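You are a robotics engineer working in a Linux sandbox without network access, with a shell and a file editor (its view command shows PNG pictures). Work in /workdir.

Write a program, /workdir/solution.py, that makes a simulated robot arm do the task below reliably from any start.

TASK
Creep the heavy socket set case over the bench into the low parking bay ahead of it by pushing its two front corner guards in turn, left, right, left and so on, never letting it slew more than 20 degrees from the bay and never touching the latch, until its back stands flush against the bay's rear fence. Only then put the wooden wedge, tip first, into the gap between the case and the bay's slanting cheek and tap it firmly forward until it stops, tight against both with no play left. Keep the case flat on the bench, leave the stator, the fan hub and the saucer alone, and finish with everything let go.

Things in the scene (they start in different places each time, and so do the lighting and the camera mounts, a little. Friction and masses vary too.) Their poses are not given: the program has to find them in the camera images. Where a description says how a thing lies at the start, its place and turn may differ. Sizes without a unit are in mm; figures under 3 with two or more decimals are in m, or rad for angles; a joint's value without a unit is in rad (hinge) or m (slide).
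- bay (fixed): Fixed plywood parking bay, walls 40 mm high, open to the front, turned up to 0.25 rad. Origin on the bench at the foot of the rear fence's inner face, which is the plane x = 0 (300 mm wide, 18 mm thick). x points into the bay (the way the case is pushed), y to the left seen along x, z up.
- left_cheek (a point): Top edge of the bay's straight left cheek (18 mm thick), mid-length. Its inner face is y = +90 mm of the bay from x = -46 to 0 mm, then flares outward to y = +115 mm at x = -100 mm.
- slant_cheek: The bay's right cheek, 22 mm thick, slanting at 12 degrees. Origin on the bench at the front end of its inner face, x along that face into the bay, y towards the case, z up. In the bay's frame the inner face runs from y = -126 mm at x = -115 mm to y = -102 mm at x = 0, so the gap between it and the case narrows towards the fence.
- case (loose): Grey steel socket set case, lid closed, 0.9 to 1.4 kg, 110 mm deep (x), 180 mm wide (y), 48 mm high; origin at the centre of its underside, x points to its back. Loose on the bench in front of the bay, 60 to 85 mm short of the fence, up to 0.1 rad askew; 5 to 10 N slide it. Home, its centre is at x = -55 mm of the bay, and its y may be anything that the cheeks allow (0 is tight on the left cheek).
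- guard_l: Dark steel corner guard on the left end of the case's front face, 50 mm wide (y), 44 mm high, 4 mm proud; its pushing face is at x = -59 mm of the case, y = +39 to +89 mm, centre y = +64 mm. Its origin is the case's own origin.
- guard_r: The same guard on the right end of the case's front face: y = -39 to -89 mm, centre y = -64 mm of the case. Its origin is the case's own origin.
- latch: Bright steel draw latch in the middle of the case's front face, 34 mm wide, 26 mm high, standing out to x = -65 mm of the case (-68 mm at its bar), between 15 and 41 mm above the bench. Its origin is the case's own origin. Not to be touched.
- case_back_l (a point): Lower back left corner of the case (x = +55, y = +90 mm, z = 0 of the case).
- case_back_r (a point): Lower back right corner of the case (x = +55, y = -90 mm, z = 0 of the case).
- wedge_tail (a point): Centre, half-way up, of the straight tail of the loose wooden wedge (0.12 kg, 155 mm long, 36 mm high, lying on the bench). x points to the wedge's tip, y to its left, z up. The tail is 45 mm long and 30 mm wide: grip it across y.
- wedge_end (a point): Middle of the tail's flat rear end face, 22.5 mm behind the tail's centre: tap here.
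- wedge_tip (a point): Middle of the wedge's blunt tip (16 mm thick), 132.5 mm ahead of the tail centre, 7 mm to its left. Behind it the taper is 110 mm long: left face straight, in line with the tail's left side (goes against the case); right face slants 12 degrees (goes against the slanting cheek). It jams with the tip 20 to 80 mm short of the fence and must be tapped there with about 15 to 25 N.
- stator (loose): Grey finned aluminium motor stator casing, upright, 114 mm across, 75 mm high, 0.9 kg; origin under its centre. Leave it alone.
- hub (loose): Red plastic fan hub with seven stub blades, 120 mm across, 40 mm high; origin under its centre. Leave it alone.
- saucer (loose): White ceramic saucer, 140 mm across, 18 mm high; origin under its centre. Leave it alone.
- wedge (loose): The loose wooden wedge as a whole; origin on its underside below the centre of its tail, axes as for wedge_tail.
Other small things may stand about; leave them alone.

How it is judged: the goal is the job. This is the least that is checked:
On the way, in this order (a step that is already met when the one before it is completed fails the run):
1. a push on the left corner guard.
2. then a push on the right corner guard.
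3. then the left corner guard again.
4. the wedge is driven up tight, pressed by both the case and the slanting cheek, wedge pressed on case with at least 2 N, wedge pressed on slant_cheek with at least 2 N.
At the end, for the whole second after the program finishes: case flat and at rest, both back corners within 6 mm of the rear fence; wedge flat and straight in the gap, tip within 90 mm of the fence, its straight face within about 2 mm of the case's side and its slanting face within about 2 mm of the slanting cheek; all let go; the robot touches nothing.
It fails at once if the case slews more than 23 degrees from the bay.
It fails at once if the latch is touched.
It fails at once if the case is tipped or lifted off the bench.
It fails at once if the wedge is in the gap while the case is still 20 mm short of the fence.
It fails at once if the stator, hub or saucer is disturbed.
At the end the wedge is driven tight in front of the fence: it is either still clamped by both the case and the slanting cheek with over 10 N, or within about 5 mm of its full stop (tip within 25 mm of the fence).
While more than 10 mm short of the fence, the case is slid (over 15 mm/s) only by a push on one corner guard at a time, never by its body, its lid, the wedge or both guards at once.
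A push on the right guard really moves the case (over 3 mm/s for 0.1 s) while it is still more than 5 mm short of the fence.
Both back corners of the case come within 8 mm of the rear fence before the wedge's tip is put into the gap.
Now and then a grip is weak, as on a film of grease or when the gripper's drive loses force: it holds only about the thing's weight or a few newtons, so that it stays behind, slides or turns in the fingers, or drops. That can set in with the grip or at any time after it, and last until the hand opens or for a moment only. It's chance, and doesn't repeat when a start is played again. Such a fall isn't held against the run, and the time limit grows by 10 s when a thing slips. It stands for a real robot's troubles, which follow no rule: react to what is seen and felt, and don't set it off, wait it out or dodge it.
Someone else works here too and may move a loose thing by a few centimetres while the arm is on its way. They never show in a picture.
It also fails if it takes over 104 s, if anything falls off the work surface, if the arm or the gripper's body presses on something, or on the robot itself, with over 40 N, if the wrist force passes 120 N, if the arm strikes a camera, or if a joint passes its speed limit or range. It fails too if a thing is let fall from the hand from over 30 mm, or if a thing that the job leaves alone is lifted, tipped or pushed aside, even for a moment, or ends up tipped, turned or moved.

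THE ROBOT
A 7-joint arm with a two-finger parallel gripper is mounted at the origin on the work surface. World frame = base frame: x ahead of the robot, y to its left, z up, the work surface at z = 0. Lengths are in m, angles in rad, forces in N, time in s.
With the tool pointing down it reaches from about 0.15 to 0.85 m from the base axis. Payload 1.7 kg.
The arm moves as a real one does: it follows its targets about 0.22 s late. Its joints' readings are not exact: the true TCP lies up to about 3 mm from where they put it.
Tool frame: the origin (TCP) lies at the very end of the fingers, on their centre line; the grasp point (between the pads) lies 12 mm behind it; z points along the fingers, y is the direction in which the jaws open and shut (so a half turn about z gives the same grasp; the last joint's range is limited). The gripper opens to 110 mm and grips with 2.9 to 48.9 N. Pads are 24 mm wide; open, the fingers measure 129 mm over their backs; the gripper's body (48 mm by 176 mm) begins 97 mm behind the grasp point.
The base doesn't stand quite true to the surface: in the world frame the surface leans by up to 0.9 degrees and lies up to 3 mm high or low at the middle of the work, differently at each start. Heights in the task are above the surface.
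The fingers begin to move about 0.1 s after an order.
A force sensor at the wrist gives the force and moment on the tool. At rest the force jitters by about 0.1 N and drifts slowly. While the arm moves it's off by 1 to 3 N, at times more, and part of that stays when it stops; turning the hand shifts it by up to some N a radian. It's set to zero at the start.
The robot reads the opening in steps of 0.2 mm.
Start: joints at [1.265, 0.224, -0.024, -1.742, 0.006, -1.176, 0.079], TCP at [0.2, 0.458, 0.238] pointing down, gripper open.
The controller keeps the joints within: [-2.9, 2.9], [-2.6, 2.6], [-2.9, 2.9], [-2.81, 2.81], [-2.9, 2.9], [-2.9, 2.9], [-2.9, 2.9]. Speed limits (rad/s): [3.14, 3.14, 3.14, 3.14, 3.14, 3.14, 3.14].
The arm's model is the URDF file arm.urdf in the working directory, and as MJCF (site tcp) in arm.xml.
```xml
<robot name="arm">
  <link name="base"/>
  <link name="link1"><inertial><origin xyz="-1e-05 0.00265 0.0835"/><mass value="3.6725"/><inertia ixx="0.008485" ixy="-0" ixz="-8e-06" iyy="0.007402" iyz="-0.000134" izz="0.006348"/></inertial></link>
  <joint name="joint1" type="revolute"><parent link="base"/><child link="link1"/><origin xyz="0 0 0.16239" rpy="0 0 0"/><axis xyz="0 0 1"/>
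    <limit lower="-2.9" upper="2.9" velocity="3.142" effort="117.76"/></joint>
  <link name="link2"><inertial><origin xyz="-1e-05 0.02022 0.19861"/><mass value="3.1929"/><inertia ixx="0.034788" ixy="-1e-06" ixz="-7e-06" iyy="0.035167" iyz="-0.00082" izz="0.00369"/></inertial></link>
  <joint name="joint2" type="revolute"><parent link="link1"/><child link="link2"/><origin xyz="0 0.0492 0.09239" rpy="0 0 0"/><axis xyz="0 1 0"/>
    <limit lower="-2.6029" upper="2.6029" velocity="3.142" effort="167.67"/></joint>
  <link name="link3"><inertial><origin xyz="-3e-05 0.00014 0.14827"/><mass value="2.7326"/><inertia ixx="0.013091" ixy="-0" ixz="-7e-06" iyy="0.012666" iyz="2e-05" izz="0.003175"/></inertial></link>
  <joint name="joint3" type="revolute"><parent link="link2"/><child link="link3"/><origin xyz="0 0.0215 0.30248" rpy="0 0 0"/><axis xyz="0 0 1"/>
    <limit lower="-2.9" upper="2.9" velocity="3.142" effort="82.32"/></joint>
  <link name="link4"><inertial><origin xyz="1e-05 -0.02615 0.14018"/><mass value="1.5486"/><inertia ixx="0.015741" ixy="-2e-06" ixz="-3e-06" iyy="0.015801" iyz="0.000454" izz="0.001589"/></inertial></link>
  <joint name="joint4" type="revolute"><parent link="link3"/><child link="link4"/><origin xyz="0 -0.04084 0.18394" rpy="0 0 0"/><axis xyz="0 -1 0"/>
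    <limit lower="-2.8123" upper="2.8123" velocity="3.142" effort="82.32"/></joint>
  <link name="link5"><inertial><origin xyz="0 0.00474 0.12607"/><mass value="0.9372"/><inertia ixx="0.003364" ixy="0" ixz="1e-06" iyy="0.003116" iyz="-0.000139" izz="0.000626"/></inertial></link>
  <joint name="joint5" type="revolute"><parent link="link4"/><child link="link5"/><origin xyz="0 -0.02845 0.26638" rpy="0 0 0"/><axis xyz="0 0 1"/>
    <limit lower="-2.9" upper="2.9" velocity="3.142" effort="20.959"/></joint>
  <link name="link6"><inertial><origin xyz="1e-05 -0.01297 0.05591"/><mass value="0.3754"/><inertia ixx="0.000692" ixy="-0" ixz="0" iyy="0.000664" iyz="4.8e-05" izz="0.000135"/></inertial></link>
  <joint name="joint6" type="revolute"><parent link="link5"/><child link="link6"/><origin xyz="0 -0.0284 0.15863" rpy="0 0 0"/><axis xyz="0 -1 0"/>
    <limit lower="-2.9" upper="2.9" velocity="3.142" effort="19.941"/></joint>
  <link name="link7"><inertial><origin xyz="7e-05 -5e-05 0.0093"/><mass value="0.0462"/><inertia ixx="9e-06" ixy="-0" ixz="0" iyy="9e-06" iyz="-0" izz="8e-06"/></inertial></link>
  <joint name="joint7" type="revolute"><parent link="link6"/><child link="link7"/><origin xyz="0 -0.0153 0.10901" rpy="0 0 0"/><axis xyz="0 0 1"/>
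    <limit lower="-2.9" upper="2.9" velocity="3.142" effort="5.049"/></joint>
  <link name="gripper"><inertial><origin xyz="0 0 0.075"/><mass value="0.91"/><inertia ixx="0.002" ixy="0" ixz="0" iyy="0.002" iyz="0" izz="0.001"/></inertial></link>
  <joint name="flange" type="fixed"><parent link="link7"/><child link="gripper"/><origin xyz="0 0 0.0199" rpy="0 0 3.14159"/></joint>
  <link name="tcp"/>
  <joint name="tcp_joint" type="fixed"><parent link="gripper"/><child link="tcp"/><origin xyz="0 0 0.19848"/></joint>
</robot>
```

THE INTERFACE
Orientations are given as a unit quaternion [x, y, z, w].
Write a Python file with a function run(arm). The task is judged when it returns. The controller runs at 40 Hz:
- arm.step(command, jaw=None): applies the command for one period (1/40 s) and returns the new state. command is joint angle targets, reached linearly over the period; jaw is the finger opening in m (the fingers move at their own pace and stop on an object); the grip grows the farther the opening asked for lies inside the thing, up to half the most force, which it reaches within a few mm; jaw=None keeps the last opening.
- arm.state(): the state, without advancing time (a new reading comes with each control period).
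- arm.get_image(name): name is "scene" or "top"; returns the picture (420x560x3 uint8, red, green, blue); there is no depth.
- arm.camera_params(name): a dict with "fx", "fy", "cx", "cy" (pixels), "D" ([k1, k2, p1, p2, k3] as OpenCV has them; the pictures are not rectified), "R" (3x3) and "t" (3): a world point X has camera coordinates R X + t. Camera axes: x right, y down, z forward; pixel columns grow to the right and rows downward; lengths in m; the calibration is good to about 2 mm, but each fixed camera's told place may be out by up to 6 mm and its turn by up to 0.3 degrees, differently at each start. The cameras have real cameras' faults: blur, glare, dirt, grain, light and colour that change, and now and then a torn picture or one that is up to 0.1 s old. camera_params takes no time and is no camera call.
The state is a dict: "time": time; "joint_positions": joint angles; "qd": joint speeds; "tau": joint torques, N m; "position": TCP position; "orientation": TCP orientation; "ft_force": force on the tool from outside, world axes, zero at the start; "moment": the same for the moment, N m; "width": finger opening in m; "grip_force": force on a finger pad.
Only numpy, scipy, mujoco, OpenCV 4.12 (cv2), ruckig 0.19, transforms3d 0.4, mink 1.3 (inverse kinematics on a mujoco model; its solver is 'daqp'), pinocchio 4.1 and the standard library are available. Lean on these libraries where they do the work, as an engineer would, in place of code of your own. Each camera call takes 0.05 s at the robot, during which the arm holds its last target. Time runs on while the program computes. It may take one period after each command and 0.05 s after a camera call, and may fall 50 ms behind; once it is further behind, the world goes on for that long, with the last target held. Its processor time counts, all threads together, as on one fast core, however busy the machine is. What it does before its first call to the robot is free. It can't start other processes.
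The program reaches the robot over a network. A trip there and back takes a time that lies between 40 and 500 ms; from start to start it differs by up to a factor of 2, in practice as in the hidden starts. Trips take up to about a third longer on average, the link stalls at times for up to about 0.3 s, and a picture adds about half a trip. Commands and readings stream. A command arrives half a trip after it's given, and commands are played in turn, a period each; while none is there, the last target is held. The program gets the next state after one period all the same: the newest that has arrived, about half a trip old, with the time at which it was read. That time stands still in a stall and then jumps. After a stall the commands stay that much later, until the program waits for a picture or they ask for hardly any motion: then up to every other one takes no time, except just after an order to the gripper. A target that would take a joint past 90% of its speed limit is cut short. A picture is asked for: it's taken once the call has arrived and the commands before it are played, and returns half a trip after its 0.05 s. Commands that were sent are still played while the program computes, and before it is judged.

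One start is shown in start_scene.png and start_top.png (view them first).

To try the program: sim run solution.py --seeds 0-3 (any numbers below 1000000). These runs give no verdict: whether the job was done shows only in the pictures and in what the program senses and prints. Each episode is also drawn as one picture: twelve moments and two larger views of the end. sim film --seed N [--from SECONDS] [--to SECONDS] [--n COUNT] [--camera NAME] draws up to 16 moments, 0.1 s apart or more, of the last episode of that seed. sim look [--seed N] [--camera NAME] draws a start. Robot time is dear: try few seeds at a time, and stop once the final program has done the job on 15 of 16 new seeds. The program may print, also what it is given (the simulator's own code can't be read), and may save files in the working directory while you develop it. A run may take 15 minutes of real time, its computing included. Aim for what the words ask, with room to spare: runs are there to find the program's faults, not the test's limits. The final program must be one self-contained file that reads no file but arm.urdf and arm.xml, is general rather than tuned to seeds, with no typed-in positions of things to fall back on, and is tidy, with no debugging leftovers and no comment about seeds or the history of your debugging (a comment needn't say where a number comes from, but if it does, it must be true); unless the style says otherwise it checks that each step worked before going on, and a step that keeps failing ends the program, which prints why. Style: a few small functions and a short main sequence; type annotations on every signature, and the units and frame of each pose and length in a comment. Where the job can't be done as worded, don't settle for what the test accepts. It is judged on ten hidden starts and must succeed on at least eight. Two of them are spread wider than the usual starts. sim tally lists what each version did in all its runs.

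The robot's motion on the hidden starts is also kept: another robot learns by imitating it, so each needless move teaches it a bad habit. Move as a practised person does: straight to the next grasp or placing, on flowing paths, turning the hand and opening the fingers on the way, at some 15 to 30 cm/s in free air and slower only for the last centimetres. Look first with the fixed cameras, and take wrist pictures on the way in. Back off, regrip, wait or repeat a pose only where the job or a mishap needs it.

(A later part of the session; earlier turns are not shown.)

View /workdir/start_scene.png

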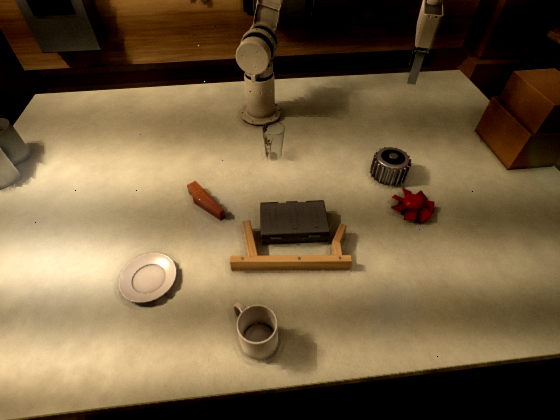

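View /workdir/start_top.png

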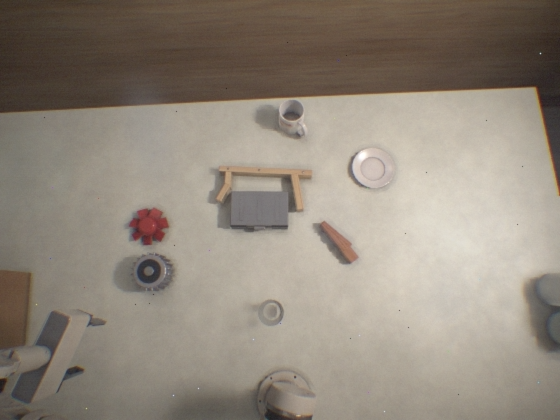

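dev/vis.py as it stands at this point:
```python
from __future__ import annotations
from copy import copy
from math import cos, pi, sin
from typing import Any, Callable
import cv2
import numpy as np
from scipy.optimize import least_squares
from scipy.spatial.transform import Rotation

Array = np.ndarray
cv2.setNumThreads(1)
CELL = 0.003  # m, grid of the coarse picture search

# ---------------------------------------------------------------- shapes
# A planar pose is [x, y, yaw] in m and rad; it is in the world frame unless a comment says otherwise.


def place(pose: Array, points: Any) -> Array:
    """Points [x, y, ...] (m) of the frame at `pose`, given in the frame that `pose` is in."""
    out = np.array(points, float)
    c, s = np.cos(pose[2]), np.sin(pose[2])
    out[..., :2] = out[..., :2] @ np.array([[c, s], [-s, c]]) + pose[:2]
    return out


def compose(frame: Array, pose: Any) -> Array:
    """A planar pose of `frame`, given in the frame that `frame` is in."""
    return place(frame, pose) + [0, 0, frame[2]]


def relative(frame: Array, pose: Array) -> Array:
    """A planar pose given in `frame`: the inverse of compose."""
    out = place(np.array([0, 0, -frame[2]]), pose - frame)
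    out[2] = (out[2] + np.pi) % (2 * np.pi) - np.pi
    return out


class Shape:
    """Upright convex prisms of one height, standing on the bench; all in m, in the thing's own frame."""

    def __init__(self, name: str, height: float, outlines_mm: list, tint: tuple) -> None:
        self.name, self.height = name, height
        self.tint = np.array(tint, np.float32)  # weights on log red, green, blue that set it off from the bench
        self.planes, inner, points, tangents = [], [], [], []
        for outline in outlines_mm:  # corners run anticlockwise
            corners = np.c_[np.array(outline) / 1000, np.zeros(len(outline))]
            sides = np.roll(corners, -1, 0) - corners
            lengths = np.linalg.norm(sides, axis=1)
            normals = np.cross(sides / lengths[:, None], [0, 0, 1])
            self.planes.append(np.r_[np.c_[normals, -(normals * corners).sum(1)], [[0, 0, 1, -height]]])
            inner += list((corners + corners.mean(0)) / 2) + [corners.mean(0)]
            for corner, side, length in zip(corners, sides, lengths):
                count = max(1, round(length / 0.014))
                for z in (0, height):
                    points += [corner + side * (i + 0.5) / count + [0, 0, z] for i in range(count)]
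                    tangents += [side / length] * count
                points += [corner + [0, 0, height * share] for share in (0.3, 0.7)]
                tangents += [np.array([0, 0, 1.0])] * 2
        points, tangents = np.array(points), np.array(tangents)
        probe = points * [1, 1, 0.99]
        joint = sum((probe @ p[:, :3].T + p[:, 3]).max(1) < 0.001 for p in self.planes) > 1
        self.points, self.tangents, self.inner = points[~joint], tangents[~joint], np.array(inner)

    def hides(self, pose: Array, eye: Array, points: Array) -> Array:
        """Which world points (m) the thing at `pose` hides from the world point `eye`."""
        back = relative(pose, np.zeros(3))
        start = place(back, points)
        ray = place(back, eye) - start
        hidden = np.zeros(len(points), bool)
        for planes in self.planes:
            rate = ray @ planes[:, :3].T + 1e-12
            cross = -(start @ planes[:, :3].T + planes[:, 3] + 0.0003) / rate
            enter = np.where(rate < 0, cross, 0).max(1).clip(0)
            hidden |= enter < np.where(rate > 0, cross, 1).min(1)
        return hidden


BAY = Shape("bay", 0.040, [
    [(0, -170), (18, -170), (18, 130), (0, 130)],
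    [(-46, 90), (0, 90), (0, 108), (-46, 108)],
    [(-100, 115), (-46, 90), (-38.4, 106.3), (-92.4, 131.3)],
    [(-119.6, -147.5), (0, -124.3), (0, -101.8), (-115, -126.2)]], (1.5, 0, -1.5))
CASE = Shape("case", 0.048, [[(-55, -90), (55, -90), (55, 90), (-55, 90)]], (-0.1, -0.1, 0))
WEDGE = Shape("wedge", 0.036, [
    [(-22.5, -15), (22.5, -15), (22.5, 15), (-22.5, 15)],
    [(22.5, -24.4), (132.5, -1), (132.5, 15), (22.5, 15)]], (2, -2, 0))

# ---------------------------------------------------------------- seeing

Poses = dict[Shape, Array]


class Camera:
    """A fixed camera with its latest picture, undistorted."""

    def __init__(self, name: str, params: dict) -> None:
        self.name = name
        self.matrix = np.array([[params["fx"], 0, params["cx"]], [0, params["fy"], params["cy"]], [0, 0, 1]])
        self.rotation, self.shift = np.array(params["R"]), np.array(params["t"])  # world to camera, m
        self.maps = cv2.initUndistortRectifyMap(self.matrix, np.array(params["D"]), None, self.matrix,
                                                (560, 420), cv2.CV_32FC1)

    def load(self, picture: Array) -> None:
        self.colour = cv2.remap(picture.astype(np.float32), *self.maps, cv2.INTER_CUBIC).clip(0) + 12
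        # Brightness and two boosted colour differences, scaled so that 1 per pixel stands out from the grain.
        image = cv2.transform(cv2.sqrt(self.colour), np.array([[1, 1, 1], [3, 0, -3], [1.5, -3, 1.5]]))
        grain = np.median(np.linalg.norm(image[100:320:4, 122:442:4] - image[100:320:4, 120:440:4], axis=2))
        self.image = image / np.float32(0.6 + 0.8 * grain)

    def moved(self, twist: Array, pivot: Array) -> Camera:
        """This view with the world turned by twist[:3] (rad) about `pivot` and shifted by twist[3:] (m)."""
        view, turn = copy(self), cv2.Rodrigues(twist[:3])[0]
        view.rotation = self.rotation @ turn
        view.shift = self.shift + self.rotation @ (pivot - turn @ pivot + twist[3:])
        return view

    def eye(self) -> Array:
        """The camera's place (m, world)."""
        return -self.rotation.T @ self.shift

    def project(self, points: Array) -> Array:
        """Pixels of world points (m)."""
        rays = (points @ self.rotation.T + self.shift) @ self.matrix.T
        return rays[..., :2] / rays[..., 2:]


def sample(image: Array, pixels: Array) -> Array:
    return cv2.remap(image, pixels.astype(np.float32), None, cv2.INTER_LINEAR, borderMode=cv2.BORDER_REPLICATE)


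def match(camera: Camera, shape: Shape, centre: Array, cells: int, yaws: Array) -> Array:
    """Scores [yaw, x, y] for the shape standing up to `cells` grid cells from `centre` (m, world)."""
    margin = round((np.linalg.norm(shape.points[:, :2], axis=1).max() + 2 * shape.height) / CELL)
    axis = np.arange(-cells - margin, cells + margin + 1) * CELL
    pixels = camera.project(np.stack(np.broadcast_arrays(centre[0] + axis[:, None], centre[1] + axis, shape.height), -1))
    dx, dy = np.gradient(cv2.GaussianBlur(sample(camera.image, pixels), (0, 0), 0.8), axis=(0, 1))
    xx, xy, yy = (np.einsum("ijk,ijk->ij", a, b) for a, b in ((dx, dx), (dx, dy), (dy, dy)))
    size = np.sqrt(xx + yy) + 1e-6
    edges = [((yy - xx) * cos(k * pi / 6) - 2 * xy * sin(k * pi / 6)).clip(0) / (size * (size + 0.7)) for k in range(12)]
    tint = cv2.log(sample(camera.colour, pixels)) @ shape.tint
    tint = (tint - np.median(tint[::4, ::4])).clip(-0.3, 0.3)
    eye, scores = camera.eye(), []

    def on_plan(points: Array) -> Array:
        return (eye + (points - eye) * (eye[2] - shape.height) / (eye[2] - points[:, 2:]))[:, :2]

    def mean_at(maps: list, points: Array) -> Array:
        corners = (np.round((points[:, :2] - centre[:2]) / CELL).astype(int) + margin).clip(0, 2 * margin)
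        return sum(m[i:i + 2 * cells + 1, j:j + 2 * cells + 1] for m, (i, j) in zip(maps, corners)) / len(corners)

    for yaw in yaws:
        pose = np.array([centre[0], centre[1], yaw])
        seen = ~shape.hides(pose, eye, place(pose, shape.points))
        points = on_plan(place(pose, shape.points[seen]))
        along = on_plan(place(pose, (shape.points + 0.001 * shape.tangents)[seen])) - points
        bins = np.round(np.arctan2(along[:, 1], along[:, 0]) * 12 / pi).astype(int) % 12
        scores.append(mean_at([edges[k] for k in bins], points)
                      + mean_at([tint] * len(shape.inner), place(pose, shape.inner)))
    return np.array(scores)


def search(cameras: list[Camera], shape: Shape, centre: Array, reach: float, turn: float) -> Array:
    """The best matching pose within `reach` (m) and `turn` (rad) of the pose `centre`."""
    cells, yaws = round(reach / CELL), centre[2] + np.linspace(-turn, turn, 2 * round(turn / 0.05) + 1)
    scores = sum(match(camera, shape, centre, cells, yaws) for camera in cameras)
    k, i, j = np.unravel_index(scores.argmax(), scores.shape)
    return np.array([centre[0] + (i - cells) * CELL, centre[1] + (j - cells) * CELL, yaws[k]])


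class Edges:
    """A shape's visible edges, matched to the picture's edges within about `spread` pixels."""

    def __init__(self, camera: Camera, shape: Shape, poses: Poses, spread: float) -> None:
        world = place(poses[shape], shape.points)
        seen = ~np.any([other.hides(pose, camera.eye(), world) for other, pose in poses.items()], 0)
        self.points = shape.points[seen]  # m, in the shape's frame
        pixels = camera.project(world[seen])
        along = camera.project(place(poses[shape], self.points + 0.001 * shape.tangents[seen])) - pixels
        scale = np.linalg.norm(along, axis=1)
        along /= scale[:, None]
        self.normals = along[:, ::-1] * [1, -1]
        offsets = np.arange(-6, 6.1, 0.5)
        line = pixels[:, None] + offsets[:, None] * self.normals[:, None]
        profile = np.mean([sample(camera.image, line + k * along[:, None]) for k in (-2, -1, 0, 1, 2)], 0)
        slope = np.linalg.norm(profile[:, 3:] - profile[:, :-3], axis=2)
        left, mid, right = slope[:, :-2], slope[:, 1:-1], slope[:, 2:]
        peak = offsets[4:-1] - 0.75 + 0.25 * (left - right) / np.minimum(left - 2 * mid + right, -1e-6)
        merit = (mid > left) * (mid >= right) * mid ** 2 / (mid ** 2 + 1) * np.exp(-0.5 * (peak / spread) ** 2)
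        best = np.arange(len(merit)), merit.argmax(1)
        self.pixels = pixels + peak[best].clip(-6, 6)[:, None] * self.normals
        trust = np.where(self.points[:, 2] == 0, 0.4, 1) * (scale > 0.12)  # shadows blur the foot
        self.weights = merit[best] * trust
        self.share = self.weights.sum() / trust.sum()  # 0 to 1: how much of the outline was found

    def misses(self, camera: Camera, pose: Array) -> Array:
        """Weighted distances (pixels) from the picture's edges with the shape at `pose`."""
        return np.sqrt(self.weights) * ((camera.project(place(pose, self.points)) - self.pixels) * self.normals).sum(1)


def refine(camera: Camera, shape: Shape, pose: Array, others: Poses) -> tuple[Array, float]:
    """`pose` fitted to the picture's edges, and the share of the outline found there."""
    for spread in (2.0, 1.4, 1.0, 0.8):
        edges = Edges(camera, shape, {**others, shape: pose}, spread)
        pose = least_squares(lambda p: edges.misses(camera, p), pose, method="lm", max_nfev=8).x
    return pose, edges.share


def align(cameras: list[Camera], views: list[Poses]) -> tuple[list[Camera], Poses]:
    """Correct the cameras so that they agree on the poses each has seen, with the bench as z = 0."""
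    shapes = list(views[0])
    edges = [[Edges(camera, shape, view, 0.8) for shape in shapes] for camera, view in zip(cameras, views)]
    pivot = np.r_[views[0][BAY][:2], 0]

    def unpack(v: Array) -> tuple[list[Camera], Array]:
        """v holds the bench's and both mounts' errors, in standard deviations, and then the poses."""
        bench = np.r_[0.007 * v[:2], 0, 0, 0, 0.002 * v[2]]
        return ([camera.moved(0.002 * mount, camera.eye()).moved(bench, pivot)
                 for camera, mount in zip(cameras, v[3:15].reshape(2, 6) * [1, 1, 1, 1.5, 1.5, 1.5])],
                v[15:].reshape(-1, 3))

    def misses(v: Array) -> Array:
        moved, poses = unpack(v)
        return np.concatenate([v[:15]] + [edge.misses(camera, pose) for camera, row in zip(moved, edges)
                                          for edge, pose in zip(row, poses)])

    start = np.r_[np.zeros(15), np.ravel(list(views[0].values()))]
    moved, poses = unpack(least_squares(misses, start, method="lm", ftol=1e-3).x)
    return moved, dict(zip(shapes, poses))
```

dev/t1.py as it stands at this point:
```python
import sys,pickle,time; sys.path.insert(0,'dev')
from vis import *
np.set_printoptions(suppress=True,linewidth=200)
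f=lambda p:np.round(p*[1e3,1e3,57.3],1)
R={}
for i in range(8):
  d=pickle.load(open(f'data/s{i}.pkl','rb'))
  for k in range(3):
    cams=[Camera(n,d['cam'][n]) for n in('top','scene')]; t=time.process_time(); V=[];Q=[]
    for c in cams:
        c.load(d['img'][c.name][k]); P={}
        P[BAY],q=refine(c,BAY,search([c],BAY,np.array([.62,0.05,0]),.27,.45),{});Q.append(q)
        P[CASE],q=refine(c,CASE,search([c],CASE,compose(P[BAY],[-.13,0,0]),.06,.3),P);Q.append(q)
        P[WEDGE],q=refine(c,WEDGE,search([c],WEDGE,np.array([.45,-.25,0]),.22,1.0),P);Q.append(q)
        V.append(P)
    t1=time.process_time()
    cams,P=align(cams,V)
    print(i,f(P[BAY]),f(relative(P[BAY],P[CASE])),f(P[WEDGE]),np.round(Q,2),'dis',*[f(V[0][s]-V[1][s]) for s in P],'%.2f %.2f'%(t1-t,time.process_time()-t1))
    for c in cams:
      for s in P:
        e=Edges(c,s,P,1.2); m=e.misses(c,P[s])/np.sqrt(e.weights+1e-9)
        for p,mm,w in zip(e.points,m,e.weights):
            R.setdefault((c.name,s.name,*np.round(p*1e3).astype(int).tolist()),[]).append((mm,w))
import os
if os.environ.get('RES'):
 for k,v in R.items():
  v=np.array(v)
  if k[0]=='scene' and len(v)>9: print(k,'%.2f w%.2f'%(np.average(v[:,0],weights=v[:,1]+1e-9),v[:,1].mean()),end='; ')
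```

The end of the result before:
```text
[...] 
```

```bash
cd /workdir; python - <<'E'
s=open('dev/vis.py').read()
s=s.replace('''    edges = [((yy - xx) * cos(k * pi / 6) - 2 * xy * sin(k * pi / 6)).clip(0) / (size * (size + 0.7)) for k in range(12)]
''','''    scale = size * (cv2.dilate(size, np.ones((3, 3))) + 0.7) ** 2 / size  # favours the crest of each edge
    edges = [((yy - xx) * cos(k * pi / 6) - 2 * xy * sin(k * pi / 6)).clip(0) / scale for k in range(12)]
''').replace("size * (cv2.dilate(size, np.ones((3, 3))) + 0.7) ** 2 / size","(cv2.dilate(size, np.ones((3, 3))) + 0.4) ** 2").replace("np.sqrt(xx + yy) + 1e-6","np.sqrt(xx + yy)")
a=s.index('def search('); b=s.index('class Edges')
s=s[:a]+s[b:]
s=s.replace('def align(','''def locate(camera: Camera, shape: Shape, centre: Array, reach: float, turn: float, others: Poses) -> tuple[Array, float]:
    """The best fitting pose within `reach` (m) and `turn` (rad) of the pose `centre`, and its outline's share."""
    cells, yaws = round(reach / CELL), centre[2] + np.linspace(-turn, turn, 2 * round(turn / 0.05) + 1)
    scores, fits = match(camera, shape, centre, cells, yaws), []
    top = scores.max()
    while len(fits) < 4 and scores.max() > 0.75 * top:
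        k, i, j = np.unravel_index(scores.argmax(), scores.shape)
        guess = np.array([centre[0] + (i - cells) * CELL, centre[1] + (j - cells) * CELL, yaws[k]])
        fits.append(refine(camera, shape, guess, others))
        scores[max(k - 1, 0):k + 2, max(i - 2, 0):i + 3, max(j - 2, 0):j + 3] = 0
    return max(fits, key=lambda fit: fit[1], default=(centre, 0.0))


def align(''').replace("(-119.6, -147.5)","(-117.5, -147.5)").replace("(-115, -126.2)]","(-113, -125.8)]")
open('dev/vis.py','w').write(s)
E
cat > dev/t1.py <<'E'
import sys,pickle,time; sys.path.insert(0,'dev')
from vis import *
np.set_printoptions(suppress=True,linewidth=200)
f=lambda p:np.round(p*[1e3,1e3,57.3],1)
rng=np.random.default_rng(0)
for i in range(8):
  d=pickle.load(open(f'data/s{i}.pkl','rb'))
  for k in range(3):
    cams=[Camera(n,d['cam'][n]) for n in('top','scene')]; t=time.process_time(); V=[];Q=[]
    for c in cams:
        c.load(d['img'][c.name][k]); P={}; j=lambda:rng.normal(size=3)*[.003,.003,.03]
        P[BAY],q=locate(c,BAY,np.array([.62,0.05,0])+j(),.27,.45,{});Q.append(q)
        P[CASE],q=locate(c,CASE,compose(P[BAY],[-.13,0,0])+j(),.06,.3,P);Q.append(q)
        P[WEDGE],q=locate(c,WEDGE,np.array([.45,-.25,0])+j(),.22,1.0,P);Q.append(q)
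        V.append(P)
    t1=time.process_time()
    cams,P=align(cams,V); t2=time.process_time()
    bad=0
    for s in (CASE,WEDGE):
      for r in range(4):
        p,q=locate(cams[1],s,P[s]+rng.uniform(-1,1,3)*[.03,.03,.15],.045,.25,P); bad+=np.abs(f(p-P[s])).max()>2.5
    print(i,f(P[BAY]),f(relative(P[BAY],P[CASE])),f(P[WEDGE]),np.round(Q,2),'dis',*[f(V[0][s]-V[1][s]) for s in P],'%.2f %.2f'%(t1-t,(time.process_time()-t2)/8),bad)
E
OMP_NUM_THREADS=1 python dev/t1.py
```

```text
0 [644.7 -76.9 -14. ] [-120.4   -5.8    2.4] [ 422.9 -286.5  -15.5] [0.77 0.74 0.63 0.82 0.79 0.86] dis [13.1  0.8 -0.3] [13.6  0.7 -0.6] [11.3  1.6  1.2] 0.59 0.03 0
0 [644.6 -76.9 -14. ] [-120.3   -5.6    2.4] [ 422.9 -286.5  -15.7] [0.77 0.74 0.62 0.83 0.77 0.89] dis [13.2  0.7 -0.3] [13.6  0.4 -0.7] [11.4  1.8  1.1] 0.46 0.03 0
0 [644.6 -76.9 -14. ] [-120.5   -5.6    2.5] [ 422.9 -286.5  -15.5] [0.77 0.74 0.63 0.83 0.78 0.87] dis [13.2  0.7 -0.3] [14.   0.2 -1. ] [11.2  1.8  0.8] 0.43 0.03 0
1 [583.7 230.5  12.9] [-132.2  -10.3   -1. ] [ 326.4 -289.2   13.3] [0.89 0.81 0.8  0.9  0.84 0.93] dis [-10.1   9.   -0.3] [-7.   9.9 -0.1] [-9.9  8.4  0.3] 0.36 0.03 0
1 [583.7 230.6  12.9] [-132.2  -10.3   -1. ] [ 326.4 -289.1   13.3] [0.89 0.8  0.8  0.9  0.84 0.92] dis [-10.1   8.9  -0.3] [-7.   9.9 -0.1] [-9.6  8.4  0.2] 0.41 0.04 0
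1 [583.6 230.6  12.9] [-132.3  -10.4   -1.1] [ 326.3 -289.2   13.4] [0.89 0.8  0.83 0.89 0.84 0.92] dis [-10.1   8.9  -0.3] [-6.9 10.   0. ] [-9.6  8.5  0.2] 0.59 0.03 0
2 [597.3   9.3 -11.6] [-125.1   -6.8   -4.7] [ 454.8 -356.1  -13.5] [0.83 0.86 0.72 0.87 0.87 0.76] dis [ 6.1 -3.3 -0.5] [ 5.4 -3.6 -1.1] [ 0.2 -6.6  0.3] 0.50 0.05 0
2 [597.4   9.4 -11.6] [-125.    -6.7   -4.7] [ 454.8 -355.9  -13.5] [0.83 0.84 0.66 0.87 0.87 0.69] dis [ 6.1 -3.4 -0.5] [ 5.4 -3.4 -1.1] [-1.  -6.  -0.2] 0.64 0.05 0
2 [597.3   9.3 -11.6] [-125.1   -6.8   -4.7] [ 454.8 -356.   -13.6] [0.84 0.86 0.7  0.87 0.87 0.75] dis [ 6.1 -3.3 -0.5] [ 5.3 -3.5 -1.1] [-0.3 -6.6  0.6] 0.69 0.04 0
3 [702.1  57.8   2.4] [-137.1  -11.4   -3.9] [ 508.5 -286.6   19.4] [0.83 0.81 0.7  0.9  0.89 0.87] dis [ 0.1 -3.5 -0.3] [-2.  -0.8 -0.2] [-5.3 -4.8 -0.1] 0.52 0.04 0
3 [702.1  57.6   2.4] [-137.1  -11.3   -3.9] [ 509.  -286.7   19.5] [0.83 0.81 0.72 0.9  0.89 0.87] dis [ 0.  -3.3 -0.2] [-1.9 -0.8 -0.2] [-4.7 -4.9  0. ] 0.47 0.04 0
3 [702.   57.7   2.4] [-137.1  -11.4   -3.8] [ 508.6 -286.6   19.4] [0.82 0.81 0.72 0.9  0.89 0.86] dis [-0.  -3.5 -0.3] [-2.  -0.8 -0.2] [-5.  -4.8  0. ] 0.54 0.04 0
4 [648.1 -20.1 -12. ] [-124.2  -10.1   -3.9] [ 473.  -275.6   -3. ] [0.8  0.76 0.62 0.89 0.83 0.95] dis [ 1.3 -1.2 -0.3] [ 6.1 -4.4 -0.1] [4.8 2.3 0.3] 0.53 0.06 0
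4 [648.1 -20.1 -12.1] [-124.2  -10.2   -4. ] [ 472.9 -275.6   -3. ] [0.8  0.76 0.7  0.89 0.83 0.94] dis [ 1.1 -1.2 -0.3] [ 6.5 -4.2  0.3] [4.5 1.7 0.4] 0.69 0.06 0
4 [648.2 -20.1 -12.1] [-123.9   -9.7   -3.4] [ 473.2 -275.5   -3. ] [0.79 0.76 0.71 0.89 0.84 0.95] dis [ 1.1 -1.2 -0.4] [ 5.7 -4.9 -0.7] [4.7 1.9 0.5] 0.64 0.05 0
5 [653.6 162.   -6.1] [-140.5  -11.1   -6. ] [ 444.4 -233.8   16.8] [0.82 0.64 0.85 0.87 0.83 0.85] dis [ 0.5  0.  -0.9] [-0.9  1.5 -3.1] [-6.5  3.5 -0.5] 0.46 0.04 0
5 [653.7 162.   -6.1] [-140.5  -11.1   -5.9] [ 444.4 -233.7   16.6] [0.82 0.64 0.85 0.86 0.82 0.84] dis [ 0.5  0.2 -0.9] [-0.6  2.  -2.9] [-6.8  3.  -0.1] 0.55 0.04 0
5 [653.6 161.9  -6.1] [-141.2  -10.9   -5. ] [ 444.5 -233.6   16.7] [0.82 0.64 0.85 0.86 0.84 0.84] dis [ 0.5  0.2 -0.8] [-1.7  3.2 -0.9] [-7.3  3.  -0.2] 0.58 0.04 0
6 [653.3  41.9  -3.5] [-115.3   -9.6   -1.6] [ 408.8 -224.    24.2] [0.82 0.8  0.56 0.92 0.84 0.9 ] dis [-3.  -2.3 -0.3] [-0.3 -2.4 -0.3] [-1.1 -0.7  0.2] 0.52 0.03 0
6 [653.6  41.9  -3.5] [-115.7   -9.6   -1.7] [ 408.9 -224.1   24.3] [0.82 0.8  0.54 0.91 0.86 0.89] dis [-3.  -2.2 -0.3] [ 0.5 -2.5 -0.3] [-1.4 -0.9  0.2] 0.50 0.03 0
6 [653.4  41.9  -3.5] [-115.4   -9.6   -1.6] [ 409.  -224.    24.3] [0.82 0.8  0.56 0.91 0.85 0.89] dis [-3.  -2.1 -0.3] [ 0.3 -2.5 -0.4] [-0.8 -1.2  0.8] 0.48 0.04 0
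7 [595.2 208.7  -7.6] [-133.6   -6.9    3.4] [ 445.  -307.4   -6.6] [0.83 0.79 0.61 0.81 0.83 0.85] dis [ 4.7 -4.9 -0.3] [ 7.7 -6.1  0.3] [-0.5 -4.1  1.4] 0.58 0.04 0
7 [595.2 208.7  -7.6] [-133.7   -6.9    3.4] [ 444.9 -307.2   -6.8] [0.83 0.79 0.69 0.8  0.83 0.87] dis [ 4.6 -4.9 -0.2] [ 7.7 -6.1  0.3] [-0.6 -4.   0.9] 0.55 0.05 0
7 [595.1 208.5  -7.7] [-132.6   -6.8    3.9] [ 444.9 -307.2   -6.7] [0.83 0.79 0.66 0.81 0.8  0.88] dis [ 4.6 -4.8 -0.2] [ 5.3 -6.  -0.6] [-0.8 -4.   0.8] 0.70 0.04 0
```

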